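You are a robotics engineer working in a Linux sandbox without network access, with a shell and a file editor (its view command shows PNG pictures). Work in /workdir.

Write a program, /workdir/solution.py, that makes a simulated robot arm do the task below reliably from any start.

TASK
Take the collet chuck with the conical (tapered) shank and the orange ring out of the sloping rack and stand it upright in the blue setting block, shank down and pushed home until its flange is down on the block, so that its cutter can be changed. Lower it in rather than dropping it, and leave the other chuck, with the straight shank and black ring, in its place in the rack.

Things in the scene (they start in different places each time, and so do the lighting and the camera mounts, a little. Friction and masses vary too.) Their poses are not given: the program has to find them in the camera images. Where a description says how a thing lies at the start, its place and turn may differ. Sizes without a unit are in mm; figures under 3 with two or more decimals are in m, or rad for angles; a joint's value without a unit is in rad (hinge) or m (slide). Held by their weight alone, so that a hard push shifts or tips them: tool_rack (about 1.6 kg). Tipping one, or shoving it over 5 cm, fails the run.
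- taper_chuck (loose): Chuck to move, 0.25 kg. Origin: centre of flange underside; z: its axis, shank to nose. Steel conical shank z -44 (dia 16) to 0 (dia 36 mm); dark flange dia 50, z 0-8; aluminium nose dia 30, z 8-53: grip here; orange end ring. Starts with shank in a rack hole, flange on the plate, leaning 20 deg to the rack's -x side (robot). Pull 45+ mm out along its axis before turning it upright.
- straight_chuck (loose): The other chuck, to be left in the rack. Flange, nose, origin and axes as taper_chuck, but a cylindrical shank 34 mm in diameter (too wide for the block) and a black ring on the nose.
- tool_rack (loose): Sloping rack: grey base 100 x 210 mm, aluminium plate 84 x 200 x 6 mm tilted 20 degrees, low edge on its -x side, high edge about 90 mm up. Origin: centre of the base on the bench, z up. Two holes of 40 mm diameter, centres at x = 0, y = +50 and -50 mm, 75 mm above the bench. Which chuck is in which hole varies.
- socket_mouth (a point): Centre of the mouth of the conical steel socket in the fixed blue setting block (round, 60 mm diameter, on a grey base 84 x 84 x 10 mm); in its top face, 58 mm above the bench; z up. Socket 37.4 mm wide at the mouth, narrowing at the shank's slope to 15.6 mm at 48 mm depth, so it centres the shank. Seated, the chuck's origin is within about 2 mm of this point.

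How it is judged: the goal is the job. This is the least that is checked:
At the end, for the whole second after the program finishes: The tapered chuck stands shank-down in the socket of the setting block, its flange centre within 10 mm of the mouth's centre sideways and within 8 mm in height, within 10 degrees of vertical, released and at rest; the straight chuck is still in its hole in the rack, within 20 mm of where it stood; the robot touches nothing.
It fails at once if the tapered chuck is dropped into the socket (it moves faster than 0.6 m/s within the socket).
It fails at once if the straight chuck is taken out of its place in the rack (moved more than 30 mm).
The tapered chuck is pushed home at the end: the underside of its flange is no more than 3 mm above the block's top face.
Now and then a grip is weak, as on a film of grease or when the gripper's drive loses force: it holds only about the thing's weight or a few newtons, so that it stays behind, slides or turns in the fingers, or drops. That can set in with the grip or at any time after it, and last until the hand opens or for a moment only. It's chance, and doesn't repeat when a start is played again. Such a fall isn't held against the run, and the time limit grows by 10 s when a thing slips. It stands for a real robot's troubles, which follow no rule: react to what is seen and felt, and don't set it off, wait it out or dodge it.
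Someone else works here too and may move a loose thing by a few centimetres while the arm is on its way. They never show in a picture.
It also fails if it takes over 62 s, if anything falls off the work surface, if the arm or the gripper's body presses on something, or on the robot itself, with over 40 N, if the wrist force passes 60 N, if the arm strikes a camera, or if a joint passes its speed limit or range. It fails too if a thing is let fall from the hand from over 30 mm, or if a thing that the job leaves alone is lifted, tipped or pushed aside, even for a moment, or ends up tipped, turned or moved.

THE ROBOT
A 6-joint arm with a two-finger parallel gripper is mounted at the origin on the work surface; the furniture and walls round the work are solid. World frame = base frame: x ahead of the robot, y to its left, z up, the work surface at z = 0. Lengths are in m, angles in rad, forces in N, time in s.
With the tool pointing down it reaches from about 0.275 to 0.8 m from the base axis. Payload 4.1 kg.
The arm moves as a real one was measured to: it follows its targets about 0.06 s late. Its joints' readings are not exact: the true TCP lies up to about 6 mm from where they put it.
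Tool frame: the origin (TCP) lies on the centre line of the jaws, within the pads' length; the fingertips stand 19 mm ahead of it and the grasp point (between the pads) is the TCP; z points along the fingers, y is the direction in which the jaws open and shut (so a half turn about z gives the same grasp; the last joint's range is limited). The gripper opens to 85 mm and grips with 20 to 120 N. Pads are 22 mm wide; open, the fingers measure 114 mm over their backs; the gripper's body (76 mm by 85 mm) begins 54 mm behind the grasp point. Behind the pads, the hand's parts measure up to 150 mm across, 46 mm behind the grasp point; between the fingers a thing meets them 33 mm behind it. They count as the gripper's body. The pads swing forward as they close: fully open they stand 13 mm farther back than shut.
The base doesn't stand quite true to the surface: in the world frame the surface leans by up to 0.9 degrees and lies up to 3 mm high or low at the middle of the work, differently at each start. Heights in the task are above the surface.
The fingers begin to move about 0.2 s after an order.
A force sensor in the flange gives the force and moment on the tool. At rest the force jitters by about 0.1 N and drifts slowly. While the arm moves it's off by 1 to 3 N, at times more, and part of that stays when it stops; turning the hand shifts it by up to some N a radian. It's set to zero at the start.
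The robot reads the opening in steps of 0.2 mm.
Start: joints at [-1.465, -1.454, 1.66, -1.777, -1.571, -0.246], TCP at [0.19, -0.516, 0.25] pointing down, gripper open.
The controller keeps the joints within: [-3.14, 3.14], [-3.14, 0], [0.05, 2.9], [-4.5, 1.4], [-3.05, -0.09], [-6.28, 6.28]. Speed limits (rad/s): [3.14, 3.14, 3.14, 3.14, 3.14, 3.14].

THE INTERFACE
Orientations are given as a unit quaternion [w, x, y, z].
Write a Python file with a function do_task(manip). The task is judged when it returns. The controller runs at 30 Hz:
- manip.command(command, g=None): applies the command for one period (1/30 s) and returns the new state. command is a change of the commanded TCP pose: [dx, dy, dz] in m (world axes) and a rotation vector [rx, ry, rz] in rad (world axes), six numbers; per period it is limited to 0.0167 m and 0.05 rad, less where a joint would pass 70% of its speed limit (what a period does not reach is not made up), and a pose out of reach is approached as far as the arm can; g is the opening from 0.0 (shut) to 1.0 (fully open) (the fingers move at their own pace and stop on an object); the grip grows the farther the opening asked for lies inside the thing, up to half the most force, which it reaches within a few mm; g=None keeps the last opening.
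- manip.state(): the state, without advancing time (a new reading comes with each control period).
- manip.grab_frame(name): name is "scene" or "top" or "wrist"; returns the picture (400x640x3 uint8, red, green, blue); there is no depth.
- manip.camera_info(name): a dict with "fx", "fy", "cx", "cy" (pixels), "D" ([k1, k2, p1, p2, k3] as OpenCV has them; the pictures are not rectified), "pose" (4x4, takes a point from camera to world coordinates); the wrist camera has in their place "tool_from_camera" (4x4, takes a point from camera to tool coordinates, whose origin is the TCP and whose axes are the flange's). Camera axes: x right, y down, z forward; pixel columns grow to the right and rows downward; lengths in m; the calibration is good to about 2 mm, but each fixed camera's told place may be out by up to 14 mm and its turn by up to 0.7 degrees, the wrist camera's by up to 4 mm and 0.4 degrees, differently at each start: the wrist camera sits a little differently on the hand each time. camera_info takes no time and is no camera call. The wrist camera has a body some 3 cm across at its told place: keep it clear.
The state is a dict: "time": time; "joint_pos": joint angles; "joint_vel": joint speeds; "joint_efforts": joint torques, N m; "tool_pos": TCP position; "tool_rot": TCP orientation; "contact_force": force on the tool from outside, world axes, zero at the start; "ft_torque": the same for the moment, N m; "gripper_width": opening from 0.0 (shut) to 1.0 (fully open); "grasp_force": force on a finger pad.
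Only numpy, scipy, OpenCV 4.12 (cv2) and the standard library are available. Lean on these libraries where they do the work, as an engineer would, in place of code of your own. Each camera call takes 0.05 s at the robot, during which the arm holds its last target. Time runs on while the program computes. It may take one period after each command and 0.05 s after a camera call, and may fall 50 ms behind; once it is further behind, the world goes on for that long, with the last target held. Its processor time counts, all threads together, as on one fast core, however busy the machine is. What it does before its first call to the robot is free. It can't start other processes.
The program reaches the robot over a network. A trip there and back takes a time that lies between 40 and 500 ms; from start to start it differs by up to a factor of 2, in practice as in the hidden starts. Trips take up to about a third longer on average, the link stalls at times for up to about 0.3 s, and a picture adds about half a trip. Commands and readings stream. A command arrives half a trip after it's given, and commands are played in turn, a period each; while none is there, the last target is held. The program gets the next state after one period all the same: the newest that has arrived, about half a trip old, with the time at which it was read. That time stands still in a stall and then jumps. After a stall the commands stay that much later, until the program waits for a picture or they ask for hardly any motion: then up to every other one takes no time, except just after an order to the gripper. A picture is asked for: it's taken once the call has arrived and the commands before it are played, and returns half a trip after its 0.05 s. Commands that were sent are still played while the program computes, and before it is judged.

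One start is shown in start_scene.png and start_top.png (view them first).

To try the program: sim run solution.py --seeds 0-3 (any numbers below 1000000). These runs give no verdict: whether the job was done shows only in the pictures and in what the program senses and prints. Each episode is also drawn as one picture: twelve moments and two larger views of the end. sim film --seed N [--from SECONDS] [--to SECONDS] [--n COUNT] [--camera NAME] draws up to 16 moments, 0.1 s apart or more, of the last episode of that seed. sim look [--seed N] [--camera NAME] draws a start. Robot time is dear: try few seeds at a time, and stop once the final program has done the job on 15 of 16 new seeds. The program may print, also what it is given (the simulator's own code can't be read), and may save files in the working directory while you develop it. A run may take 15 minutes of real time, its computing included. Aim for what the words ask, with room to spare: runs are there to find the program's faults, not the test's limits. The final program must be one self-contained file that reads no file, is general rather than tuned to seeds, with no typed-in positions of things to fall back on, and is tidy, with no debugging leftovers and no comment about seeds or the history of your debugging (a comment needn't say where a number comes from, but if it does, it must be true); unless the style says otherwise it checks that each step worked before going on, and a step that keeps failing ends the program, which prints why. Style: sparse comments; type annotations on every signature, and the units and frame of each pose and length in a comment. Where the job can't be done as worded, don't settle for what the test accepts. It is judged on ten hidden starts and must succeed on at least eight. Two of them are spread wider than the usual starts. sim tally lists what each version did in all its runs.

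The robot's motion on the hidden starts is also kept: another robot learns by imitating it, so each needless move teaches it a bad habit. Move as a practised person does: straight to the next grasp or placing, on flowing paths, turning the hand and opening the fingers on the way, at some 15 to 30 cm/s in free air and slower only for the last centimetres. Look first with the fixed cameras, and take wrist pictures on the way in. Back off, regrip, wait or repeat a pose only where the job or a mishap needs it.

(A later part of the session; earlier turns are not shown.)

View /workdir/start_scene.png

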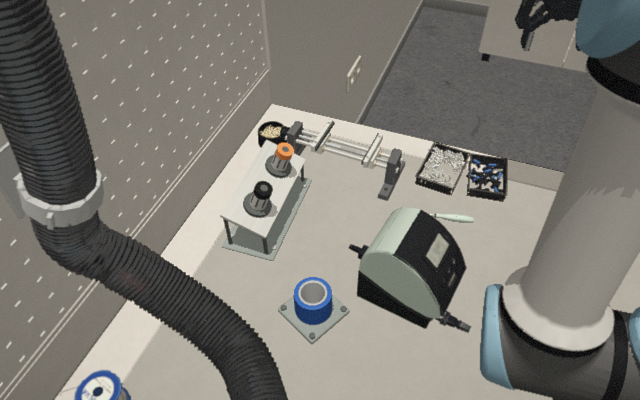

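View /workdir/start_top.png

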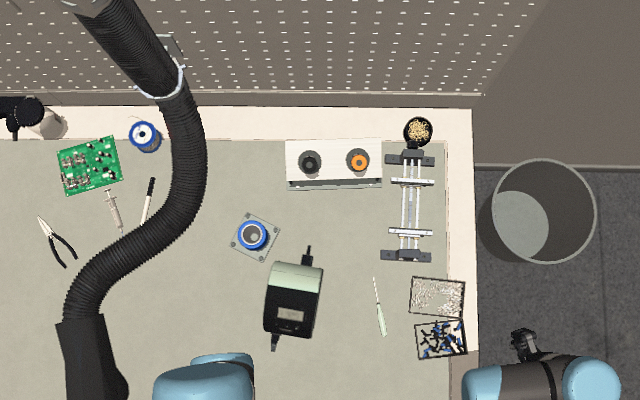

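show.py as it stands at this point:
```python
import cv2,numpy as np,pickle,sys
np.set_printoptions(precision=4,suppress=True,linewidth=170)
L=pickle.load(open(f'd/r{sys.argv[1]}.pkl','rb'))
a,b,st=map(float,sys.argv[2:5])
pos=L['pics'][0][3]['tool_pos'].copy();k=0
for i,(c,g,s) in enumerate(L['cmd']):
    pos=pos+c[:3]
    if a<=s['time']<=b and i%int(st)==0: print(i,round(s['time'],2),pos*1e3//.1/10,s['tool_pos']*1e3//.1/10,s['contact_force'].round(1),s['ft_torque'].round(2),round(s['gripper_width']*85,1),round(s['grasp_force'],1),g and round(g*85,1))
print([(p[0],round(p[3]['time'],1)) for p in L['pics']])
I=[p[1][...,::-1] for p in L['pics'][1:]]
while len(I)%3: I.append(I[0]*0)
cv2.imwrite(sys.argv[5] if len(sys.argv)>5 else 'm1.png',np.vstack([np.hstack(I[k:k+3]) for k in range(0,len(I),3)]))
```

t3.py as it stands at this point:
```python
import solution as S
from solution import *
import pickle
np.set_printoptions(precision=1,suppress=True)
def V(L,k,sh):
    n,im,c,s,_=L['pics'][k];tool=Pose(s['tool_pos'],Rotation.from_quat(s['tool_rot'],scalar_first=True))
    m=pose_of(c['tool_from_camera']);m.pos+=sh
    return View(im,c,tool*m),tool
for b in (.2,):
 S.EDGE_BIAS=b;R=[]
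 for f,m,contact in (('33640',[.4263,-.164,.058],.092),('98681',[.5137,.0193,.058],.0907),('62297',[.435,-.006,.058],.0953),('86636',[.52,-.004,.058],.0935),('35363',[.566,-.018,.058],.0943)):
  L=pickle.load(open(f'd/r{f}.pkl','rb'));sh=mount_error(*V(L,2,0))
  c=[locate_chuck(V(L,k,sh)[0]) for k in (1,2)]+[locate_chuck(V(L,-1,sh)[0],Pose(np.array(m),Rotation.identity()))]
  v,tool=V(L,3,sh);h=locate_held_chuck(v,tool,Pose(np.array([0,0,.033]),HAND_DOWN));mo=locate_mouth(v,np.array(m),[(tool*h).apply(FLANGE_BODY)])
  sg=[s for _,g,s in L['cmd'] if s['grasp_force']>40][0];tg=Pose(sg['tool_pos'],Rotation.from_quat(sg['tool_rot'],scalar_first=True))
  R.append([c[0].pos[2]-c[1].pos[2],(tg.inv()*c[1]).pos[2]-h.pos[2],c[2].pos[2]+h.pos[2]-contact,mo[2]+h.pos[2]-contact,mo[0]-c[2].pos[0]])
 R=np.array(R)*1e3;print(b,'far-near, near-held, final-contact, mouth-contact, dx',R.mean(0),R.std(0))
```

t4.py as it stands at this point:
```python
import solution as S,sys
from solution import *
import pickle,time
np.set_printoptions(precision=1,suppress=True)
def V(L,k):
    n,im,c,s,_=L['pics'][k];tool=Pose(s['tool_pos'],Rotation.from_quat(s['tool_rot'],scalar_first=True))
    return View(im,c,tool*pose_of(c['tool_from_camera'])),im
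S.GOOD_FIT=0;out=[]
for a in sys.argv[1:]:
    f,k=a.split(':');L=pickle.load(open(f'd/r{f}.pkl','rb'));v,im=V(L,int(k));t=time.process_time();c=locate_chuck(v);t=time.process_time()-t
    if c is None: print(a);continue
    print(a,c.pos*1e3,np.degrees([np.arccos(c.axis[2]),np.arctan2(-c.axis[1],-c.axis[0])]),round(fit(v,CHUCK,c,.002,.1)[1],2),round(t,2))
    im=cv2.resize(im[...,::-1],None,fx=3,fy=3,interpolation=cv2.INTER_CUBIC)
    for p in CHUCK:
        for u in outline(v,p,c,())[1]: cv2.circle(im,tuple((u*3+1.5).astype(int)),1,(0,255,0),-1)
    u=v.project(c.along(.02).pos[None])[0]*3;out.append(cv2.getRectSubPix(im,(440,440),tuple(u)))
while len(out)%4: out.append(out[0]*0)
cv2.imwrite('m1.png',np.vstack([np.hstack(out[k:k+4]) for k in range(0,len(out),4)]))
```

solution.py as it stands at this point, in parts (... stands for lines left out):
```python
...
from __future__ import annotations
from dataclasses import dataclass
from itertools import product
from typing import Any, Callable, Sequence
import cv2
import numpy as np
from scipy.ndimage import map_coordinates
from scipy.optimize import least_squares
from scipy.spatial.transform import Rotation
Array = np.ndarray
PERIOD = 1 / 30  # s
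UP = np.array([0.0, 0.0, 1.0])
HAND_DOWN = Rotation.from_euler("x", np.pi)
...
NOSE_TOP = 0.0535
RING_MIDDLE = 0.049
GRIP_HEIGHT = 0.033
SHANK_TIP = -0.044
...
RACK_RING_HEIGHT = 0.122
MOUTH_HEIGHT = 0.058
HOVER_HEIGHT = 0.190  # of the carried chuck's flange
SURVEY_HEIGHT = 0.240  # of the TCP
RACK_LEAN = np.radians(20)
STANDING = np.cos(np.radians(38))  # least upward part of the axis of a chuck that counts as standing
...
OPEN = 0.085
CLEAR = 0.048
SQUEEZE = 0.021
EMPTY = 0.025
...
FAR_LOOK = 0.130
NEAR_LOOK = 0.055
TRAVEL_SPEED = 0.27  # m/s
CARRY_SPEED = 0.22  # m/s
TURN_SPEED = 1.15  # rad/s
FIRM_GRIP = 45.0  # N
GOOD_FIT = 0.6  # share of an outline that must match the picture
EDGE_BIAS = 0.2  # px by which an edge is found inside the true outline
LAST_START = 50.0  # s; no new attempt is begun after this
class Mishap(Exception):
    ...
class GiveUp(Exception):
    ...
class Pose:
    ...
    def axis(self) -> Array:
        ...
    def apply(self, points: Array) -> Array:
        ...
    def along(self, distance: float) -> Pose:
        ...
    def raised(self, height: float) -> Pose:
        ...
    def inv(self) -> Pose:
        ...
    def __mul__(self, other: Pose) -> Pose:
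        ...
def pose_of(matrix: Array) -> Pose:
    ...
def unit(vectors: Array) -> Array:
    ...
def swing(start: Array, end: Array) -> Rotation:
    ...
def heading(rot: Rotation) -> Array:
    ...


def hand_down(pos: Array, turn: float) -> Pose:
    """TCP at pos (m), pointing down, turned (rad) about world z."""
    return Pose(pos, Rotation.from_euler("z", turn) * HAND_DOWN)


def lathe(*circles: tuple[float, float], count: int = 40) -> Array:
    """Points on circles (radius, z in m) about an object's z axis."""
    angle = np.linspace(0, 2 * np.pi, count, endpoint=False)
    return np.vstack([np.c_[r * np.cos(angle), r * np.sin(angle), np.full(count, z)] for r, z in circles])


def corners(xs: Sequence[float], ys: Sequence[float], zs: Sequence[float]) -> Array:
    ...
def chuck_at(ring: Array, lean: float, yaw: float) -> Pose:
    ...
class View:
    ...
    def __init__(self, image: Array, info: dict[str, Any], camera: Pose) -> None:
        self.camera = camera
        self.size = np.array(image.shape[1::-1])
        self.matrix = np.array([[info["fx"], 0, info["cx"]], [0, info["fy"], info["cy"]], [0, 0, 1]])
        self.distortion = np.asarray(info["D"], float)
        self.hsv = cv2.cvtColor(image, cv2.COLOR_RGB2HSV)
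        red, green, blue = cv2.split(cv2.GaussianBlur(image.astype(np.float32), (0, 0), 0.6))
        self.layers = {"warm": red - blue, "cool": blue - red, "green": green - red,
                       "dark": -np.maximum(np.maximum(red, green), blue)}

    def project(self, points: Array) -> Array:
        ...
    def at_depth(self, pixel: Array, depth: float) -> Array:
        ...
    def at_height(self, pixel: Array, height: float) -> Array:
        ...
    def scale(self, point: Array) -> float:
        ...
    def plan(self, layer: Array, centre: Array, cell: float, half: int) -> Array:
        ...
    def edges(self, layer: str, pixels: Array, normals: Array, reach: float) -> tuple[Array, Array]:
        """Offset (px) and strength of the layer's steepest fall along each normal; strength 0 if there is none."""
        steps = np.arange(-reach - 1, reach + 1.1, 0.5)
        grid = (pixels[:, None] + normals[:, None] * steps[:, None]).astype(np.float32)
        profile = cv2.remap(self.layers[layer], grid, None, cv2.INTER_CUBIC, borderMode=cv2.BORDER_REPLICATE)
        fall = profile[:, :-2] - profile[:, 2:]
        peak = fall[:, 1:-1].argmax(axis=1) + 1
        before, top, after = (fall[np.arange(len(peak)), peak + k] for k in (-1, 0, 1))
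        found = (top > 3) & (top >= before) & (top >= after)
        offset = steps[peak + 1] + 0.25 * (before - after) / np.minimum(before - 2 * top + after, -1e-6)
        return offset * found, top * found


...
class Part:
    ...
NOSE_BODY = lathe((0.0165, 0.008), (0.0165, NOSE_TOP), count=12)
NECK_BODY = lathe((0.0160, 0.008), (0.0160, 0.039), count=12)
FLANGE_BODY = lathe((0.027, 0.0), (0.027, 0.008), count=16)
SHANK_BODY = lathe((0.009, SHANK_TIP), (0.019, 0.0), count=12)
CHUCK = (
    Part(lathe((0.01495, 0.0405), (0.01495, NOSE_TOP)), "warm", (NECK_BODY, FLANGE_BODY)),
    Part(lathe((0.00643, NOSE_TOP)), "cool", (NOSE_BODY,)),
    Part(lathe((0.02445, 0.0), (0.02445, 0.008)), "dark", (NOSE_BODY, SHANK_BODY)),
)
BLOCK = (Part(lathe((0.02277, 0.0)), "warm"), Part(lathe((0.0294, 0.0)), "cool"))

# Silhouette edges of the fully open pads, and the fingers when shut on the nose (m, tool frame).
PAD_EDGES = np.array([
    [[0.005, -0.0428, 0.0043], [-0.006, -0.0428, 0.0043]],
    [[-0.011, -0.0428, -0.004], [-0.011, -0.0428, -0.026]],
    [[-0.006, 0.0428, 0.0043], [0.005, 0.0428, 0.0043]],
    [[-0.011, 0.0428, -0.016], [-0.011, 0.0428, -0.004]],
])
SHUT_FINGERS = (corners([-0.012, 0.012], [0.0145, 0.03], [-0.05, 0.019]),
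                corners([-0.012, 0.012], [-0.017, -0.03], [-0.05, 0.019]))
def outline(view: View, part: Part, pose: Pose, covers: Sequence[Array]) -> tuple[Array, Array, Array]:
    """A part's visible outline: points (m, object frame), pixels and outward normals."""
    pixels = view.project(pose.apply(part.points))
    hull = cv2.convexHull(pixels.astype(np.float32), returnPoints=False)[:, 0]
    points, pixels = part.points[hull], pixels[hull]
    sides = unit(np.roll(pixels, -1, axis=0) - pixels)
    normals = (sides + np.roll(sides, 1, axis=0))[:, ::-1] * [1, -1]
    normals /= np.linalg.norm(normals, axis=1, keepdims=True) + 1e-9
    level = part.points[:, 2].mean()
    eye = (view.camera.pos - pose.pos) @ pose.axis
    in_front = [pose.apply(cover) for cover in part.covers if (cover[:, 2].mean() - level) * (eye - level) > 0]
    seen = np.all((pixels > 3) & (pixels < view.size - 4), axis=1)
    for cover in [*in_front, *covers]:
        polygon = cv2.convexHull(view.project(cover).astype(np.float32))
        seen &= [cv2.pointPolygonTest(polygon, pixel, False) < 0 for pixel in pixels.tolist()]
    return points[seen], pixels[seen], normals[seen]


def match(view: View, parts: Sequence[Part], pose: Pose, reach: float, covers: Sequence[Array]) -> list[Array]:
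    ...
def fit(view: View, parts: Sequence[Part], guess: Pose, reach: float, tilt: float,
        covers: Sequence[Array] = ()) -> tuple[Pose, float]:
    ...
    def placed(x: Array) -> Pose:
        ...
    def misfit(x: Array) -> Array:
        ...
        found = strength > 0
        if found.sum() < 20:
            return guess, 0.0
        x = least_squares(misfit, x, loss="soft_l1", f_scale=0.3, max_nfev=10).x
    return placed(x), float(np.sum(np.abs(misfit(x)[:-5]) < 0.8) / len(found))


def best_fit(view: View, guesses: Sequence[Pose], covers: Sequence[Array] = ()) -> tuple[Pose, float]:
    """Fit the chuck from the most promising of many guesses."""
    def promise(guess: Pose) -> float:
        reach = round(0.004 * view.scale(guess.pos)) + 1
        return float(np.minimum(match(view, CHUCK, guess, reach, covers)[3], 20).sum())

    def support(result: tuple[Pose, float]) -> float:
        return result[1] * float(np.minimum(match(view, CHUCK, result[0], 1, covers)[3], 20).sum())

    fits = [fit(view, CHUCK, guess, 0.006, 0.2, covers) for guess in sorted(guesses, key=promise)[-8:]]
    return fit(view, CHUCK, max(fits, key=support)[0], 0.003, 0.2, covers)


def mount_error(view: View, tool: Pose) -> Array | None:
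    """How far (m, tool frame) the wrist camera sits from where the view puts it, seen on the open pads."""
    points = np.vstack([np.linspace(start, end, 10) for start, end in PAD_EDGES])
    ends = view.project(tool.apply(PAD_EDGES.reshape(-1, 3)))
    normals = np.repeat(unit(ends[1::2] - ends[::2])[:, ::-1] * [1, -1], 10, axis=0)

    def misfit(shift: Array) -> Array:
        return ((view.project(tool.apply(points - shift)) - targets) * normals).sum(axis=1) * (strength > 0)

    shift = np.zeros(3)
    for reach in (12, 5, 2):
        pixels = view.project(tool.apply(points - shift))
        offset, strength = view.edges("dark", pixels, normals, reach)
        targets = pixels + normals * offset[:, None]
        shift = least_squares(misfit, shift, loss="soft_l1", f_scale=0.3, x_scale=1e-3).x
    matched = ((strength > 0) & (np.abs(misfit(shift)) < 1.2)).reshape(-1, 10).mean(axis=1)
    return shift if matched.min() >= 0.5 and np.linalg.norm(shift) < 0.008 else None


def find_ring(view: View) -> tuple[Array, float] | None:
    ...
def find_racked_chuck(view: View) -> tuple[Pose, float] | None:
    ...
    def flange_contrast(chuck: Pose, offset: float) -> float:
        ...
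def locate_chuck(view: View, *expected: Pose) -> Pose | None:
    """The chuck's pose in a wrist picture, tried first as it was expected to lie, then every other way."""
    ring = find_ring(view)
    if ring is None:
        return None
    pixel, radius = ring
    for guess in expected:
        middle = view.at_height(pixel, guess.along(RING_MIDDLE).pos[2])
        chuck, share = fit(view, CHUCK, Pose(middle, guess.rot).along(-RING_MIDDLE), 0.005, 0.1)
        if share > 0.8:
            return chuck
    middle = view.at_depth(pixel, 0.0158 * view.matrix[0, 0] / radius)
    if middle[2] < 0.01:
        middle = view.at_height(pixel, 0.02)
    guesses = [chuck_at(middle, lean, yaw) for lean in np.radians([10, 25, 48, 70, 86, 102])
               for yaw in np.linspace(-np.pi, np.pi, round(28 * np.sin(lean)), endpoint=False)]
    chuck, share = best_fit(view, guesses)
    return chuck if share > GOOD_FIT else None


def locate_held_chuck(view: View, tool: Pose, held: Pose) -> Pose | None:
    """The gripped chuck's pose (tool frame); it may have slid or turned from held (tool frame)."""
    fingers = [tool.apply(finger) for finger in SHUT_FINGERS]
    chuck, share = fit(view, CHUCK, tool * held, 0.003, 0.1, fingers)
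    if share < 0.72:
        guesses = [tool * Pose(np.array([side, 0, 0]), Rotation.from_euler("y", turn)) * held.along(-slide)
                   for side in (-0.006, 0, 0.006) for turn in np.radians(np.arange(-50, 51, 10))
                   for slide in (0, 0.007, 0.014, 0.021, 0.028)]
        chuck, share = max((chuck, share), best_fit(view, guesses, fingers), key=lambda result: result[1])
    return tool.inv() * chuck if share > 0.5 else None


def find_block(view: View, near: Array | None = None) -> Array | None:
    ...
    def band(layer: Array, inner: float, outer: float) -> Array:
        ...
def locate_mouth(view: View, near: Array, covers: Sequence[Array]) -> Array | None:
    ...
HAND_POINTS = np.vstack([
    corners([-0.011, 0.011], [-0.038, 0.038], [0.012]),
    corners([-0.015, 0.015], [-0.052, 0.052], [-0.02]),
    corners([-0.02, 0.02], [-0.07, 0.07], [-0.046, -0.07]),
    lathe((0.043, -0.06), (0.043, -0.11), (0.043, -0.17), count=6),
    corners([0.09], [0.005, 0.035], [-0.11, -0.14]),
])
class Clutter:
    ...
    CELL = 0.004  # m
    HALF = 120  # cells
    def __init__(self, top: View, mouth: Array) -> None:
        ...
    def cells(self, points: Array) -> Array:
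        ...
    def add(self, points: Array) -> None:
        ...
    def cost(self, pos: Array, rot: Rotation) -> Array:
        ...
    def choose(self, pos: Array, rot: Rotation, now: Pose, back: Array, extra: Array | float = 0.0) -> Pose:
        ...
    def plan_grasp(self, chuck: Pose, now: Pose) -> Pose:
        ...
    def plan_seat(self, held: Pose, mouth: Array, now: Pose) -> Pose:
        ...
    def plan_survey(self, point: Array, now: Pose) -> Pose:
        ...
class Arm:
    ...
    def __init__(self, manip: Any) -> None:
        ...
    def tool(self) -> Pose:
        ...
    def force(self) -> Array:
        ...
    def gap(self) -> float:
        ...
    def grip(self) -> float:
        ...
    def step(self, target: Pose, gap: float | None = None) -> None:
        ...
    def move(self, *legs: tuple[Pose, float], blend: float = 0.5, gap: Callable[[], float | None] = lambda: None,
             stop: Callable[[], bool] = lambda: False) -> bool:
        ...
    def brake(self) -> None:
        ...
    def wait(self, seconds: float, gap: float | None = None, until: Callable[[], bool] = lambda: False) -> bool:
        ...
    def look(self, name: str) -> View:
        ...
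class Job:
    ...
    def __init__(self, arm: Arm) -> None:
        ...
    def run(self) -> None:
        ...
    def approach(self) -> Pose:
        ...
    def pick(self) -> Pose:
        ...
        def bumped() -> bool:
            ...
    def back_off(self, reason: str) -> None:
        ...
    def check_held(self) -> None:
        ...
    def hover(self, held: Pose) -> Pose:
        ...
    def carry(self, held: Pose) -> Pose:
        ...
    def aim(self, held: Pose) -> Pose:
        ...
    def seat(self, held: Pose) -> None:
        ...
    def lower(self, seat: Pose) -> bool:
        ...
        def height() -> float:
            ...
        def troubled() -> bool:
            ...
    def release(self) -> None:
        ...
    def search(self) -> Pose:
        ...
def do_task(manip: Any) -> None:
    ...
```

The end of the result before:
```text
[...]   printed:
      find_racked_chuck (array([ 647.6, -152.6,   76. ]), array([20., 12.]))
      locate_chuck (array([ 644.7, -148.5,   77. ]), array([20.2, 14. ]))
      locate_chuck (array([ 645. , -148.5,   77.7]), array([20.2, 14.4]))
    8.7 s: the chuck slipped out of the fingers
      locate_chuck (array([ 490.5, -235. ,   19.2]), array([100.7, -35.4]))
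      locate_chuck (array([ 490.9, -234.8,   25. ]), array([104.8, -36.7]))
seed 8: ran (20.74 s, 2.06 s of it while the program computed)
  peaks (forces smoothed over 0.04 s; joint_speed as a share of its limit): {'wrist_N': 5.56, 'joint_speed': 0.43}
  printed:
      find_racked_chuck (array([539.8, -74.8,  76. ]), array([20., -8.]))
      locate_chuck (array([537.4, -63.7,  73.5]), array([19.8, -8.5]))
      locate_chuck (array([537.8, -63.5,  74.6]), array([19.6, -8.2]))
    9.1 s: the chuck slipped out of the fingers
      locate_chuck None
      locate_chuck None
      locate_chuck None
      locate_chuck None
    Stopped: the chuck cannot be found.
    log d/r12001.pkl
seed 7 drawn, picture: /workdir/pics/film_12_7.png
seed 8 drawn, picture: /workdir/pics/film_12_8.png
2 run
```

```bash
cd /workdir; python3 show.py 12001 100 100 1 m2.png; python3 t4.py 12001:3 12001:4 12001:5 12001:6; sim film --seed 7 --from 7.5 --to 14 --n 16 --camera scene
```

View /workdir/pics/film_12_7.png

View /workdir/m2.png

View /workdir/m1.png

```text
[('top', 0.4), ('wrist', 4.0), ('wrist', 5.5), ('wrist', 11.3), ('wrist', 13.4), ('top', 14.3), ('wrist', 15.5), ('top', 16.8), ('scene', 17.3), ('wrist', 18.4), ('top', 19.2)]
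12001:3 [ 190.4   15.3 -170.7] [108.5 140.2] 0.39 0.36
12001:4 [278.9   8.7 -96. ] [ 98.7 146.7] 0.44 0.34
picture: /workdir/pics/part_0_7.png
Traceback (most recent call last):
  File "/workdir/t4.py", line 10, in <module>
    f,k=a.split(':');L=pickle.load(open(f'd/r{f}.pkl','rb'));v,im=V(L,int(k));t=time.process_time();c=locate_chuck(v);t=time.process_time()-t
                                                                  ~^^^^^^^^^^
  File "/workdir/t4.py", line 7, in V
    return View(im,c,tool*pose_of(c['tool_from_camera'])),im
                                  ~^^^^^^^^^^^^^^^^^^^^
KeyError: 'tool_from_camera'
```

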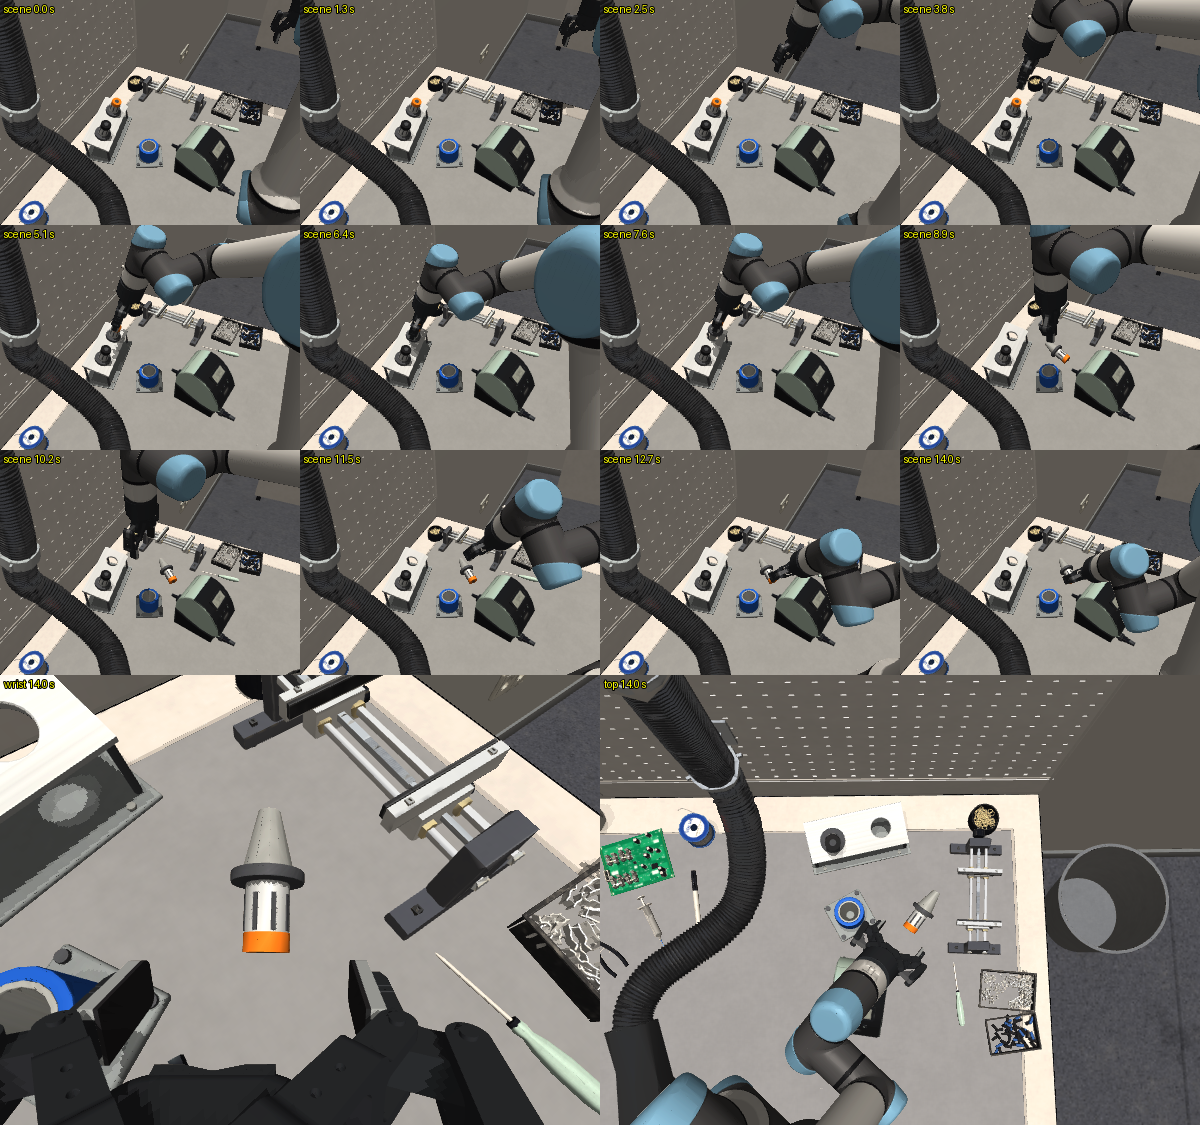

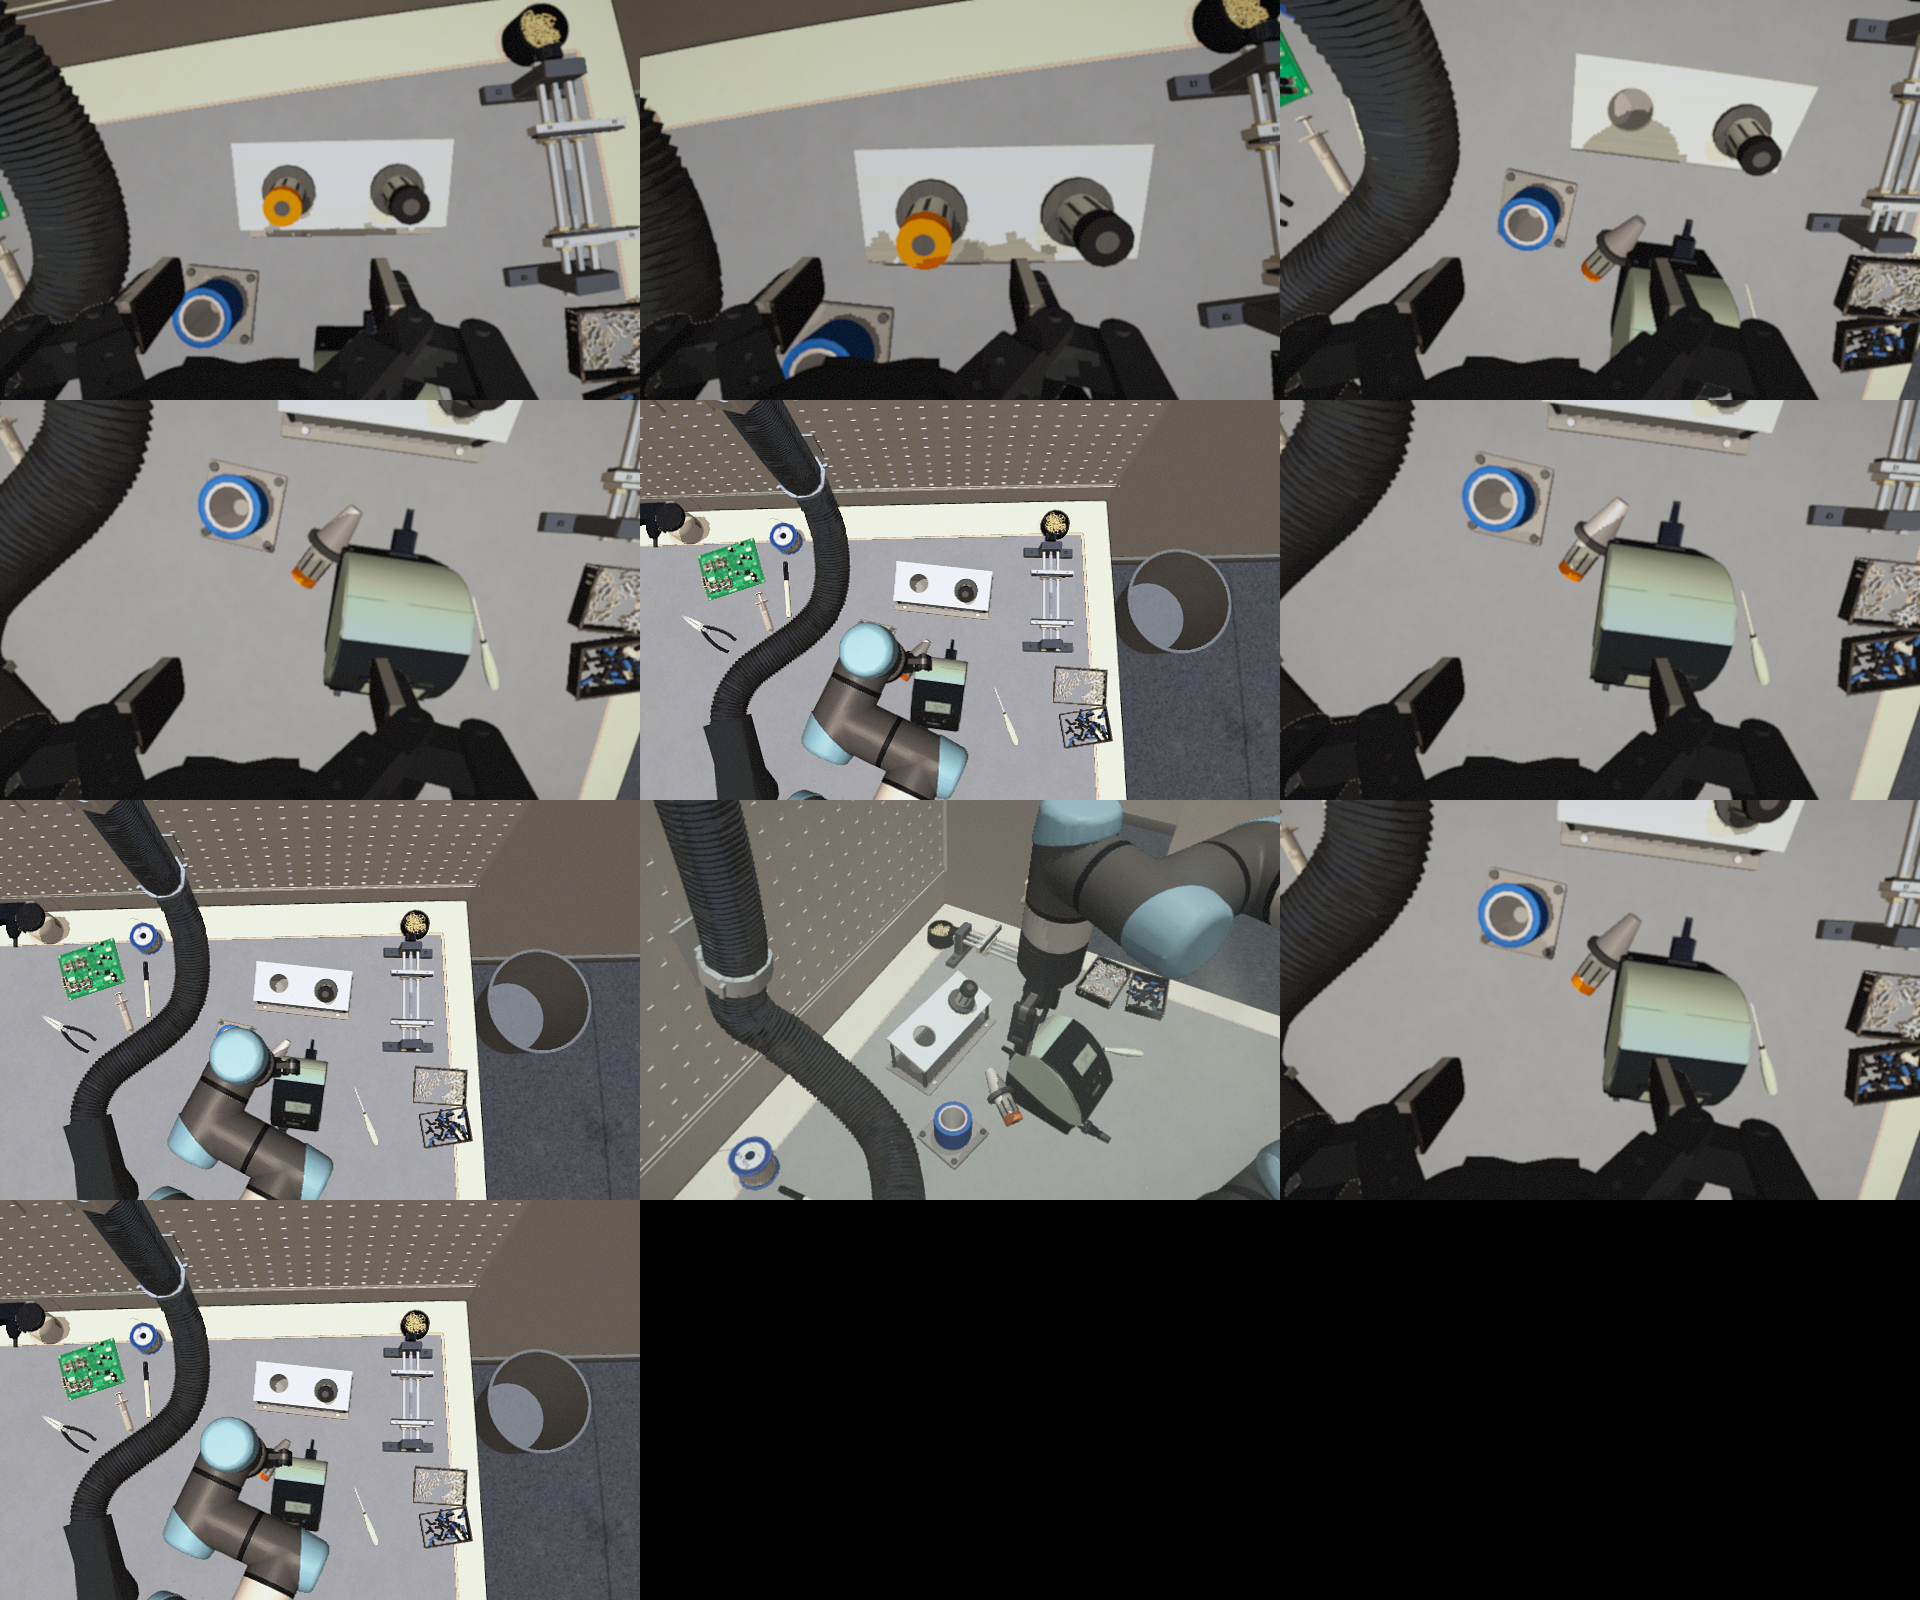

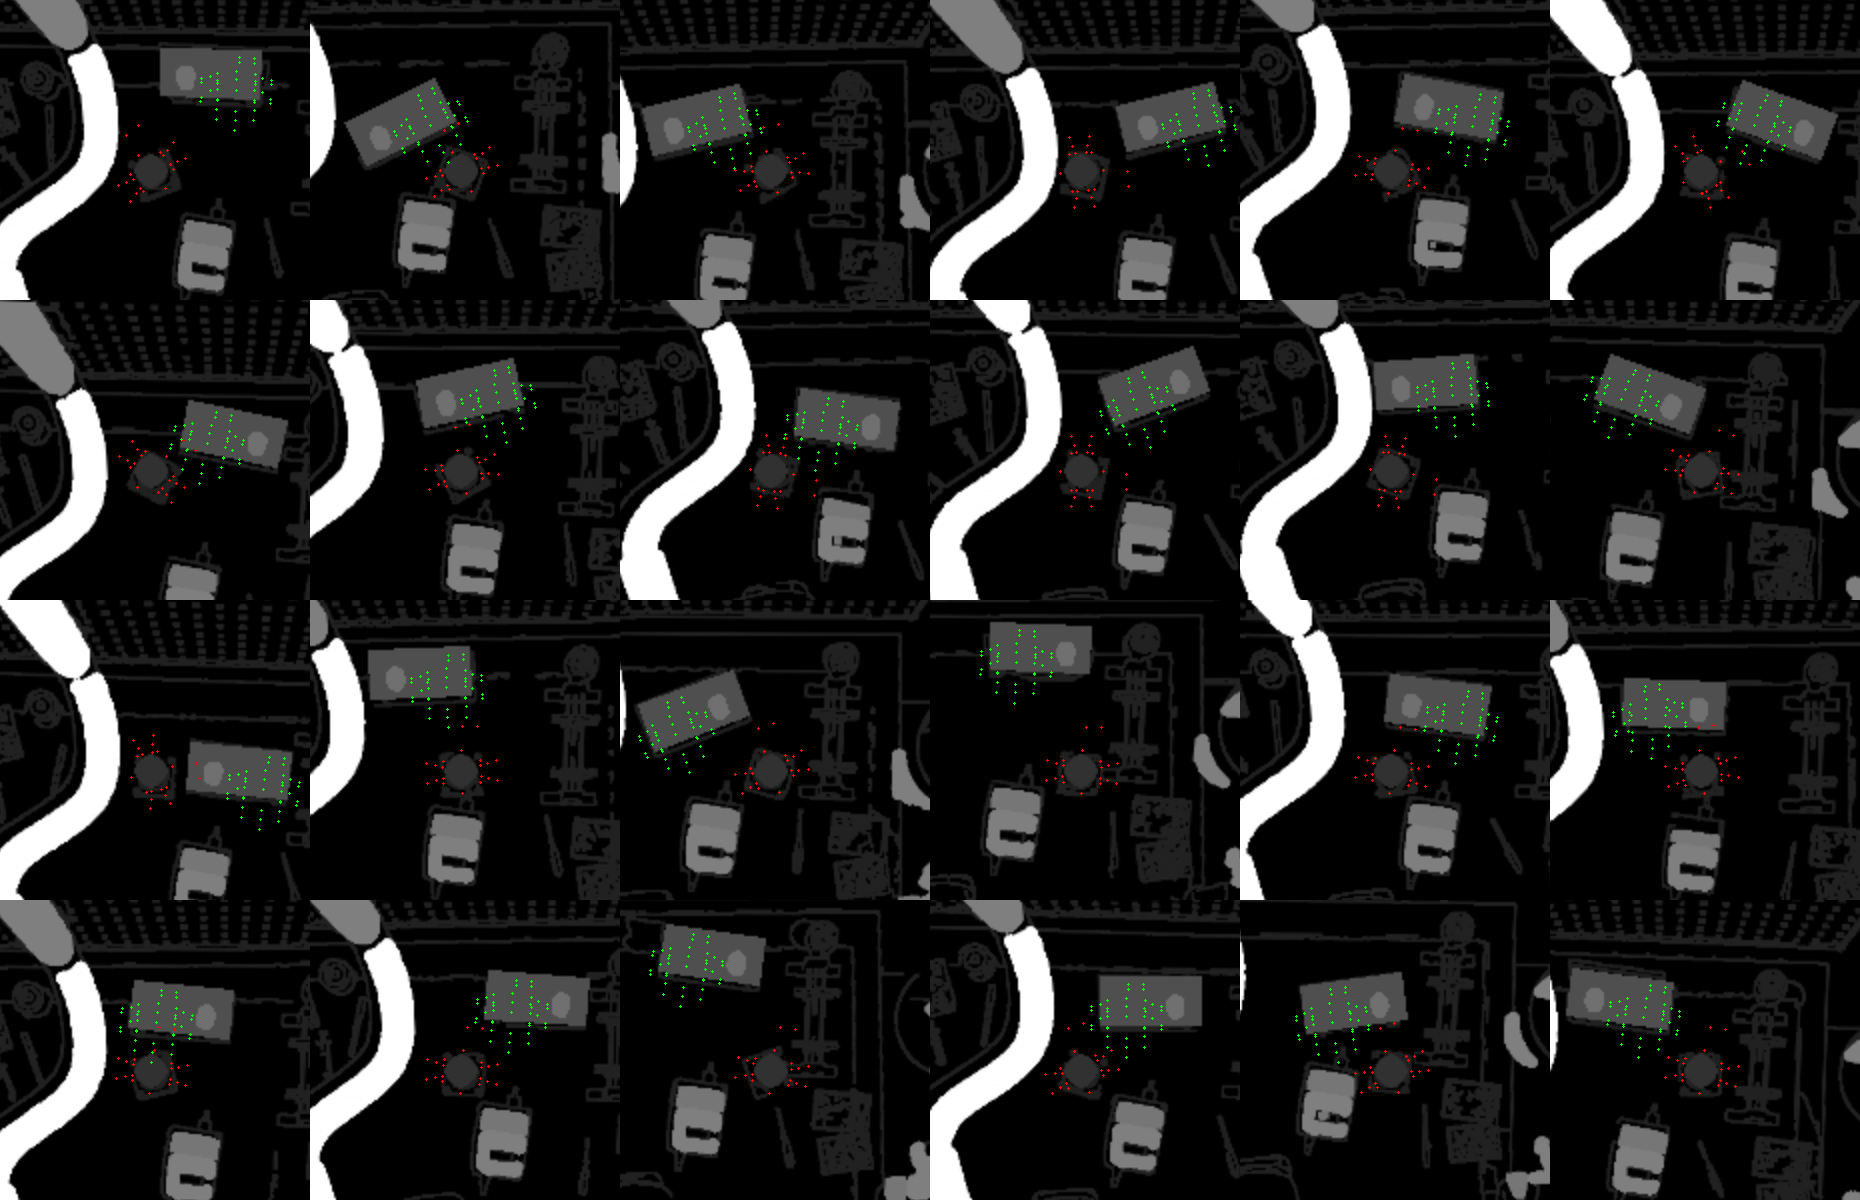

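```bash
cd /workdir; cp d/r12001.pkl d/rdrop8.pkl; python3 - <<'E'
s=open('solution.py').read()
def rep(a,b,n=1):
    global s
    assert s.count(a)>=1,a
    s=s.replace(a,b)
def between(a,b,new):
    global s
    i=s.index(a);j=s.index(b,i);s=s[:i]+new+s[j:]
rep("count: int = 40","count: int = 64")
rep('''        fall = profile[:, :-2] - profile[:, 2:]
''','''        fall = profile[:, :-2] - profile[:, 2:]
        if layer == "either":
            fall = np.abs(fall)
''')
rep('''        self.layers = {"warm": red - blue, "cool": blue - red, "green": green - red,
                       "dark": -np.maximum(np.maximum(red, green), blue)}''','''        value = np.maximum(np.maximum(red, green), blue)
        self.layers = {"warm": red - blue, "cool": blue - red, "green": green - red, "dark": -value, "either": value}''')
rep("BLOCK = (Part",'''SHANK = Part(lathe((0.0079, SHANK_TIP), (0.0178, 0.0)), "either", (FLANGE_BODY, lathe((0.024, -0.002), (0.024, 0.004))))
BLOCK = (Part''')
between("    hull = cv2.convexHull(pixels.astype","    level = part.points",'''    hull = cv2.convexHull(pixels.astype(np.float32), returnPoints=False)[:, 0]
    hull = np.append(hull, hull[0])
    sides = np.diff(pixels[hull], axis=0)
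    arc = np.r_[0, np.cumsum(np.linalg.norm(sides, axis=1))]
    side, share = np.divmod(np.interp((np.arange(40) + 0.5) / 40 * arc[-1], arc, np.arange(len(arc))), 1)
    side, share = side.astype(int), share[:, None]
    points = (1 - share) * part.points[hull[side]] + share * part.points[hull[side + 1]]
    pixels = pixels[hull[side]] + share * sides[side]
    normals = unit(sides[side])[:, ::-1] * [1, -1]
''')
rep(''', "either", (FLANGE_BODY, lathe((0.024, -0.002), (0.024, 0.004))))''',''', "either", (FLANGE_BODY,))''')
between("def best_fit","def mount_error",'''def chuck_parts(view: View, chuck: Pose) -> tuple[Part, ...]:
    """The parts to fit; the shank only when it is seen from the side, as it is in a hole otherwise."""
    return (*CHUCK, SHANK) if unit(view.camera.pos - chuck.pos) @ chuck.axis < 0.6 else CHUCK


def fit_chuck(view: View, guess: Pose, reach: float, covers: Sequence[Array] = ()) -> tuple[Pose, float]:
    """Fit the chuck from a guess that is good to about reach (m)."""
    chuck, share = fit(view, chuck_parts(view, guess), guess, reach, 0.15, covers)
    return (chuck, share) if np.linalg.norm(chuck.pos - guess.pos) < 0.04 else (guess, 0.0)


def best_fit(view: View, guesses: Sequence[Pose], covers: Sequence[Array] = ()) -> tuple[Pose, float]:
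    """Fit the chuck from the most promising of many guesses."""
    def promise(guess: Pose) -> float:
        strength = match(view, chuck_parts(view, guess), guess, round(0.003 * view.scale(guess.pos)) + 1, covers)[3]
        return float(np.minimum(strength, 20).sum() / (len(strength) + 20))

    fits = [fit_chuck(view, guess, 0.006, covers) for guess in sorted(guesses, key=promise)[-8:]]
    return fit_chuck(view, max(fits, key=lambda result: result[1])[0], 0.003, covers)


''')
rep("fit(view, CHUCK, Pose(middle, guess.rot).along(-RING_MIDDLE), 0.005, 0.1)","fit_chuck(view, Pose(middle, guess.rot).along(-RING_MIDDLE), 0.005)")
rep("fit(view, CHUCK, tool * held, 0.003, 0.1, fingers)","fit_chuck(view, tool * held, 0.003, fingers)")
rep("    if middle[2] < 0.01:","    if middle[2] < 0.04:")
rep("middle = view.at_height(pixel, 0.02)","middle = view.at_height(pixel, 0.018)")
open('solution.py','w').write(s)
E
sed -i 's/for p in CHUCK:/for p in chuck_parts(v,c):/; s/fit(v,CHUCK,c,.002,.1)/fit_chuck(v,c,.002)/' t4.py; python3 t4.py drop8:3 drop8:4 drop8:6 drop8:9 98681:-1 86636:-1 drop8:1 drop8:2; python3 t3.py
```

View /workdir/m1.png

```text
drop8:3 [390.  -54.4  26.6] [103.  -36.1] 0.83 0.69
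drop8:4 [388.9 -52.8  19.1] [100.9 -37.3] 0.76 0.68
drop8:6 [388.1 -52.3  15.7] [100.6 -37.4] 0.81 0.75
drop8:9 [390.2 -53.2  25.4] [102.3 -36.5] 0.86 0.7
98681:-1 [513.6  22.9  59.2] [ 0.9 13.8] 0.95 0.68
86636:-1 [520.9  -8.1  58.2] [  0.6 111. ] 0.98 0.54
drop8:1 [537.2 -62.5  74.1] [19.7 -8.5] 0.98 0.55
drop8:2 [537.6 -62.3  74.8] [19.6 -8.2] 1.0 0.53
0.2 far-near, near-held, final-contact, mouth-contact, dx [ 0.1 -0.3 -0.6  0.1 -0.3] [0.8 0.4 0.8 0.7 0.2]
```

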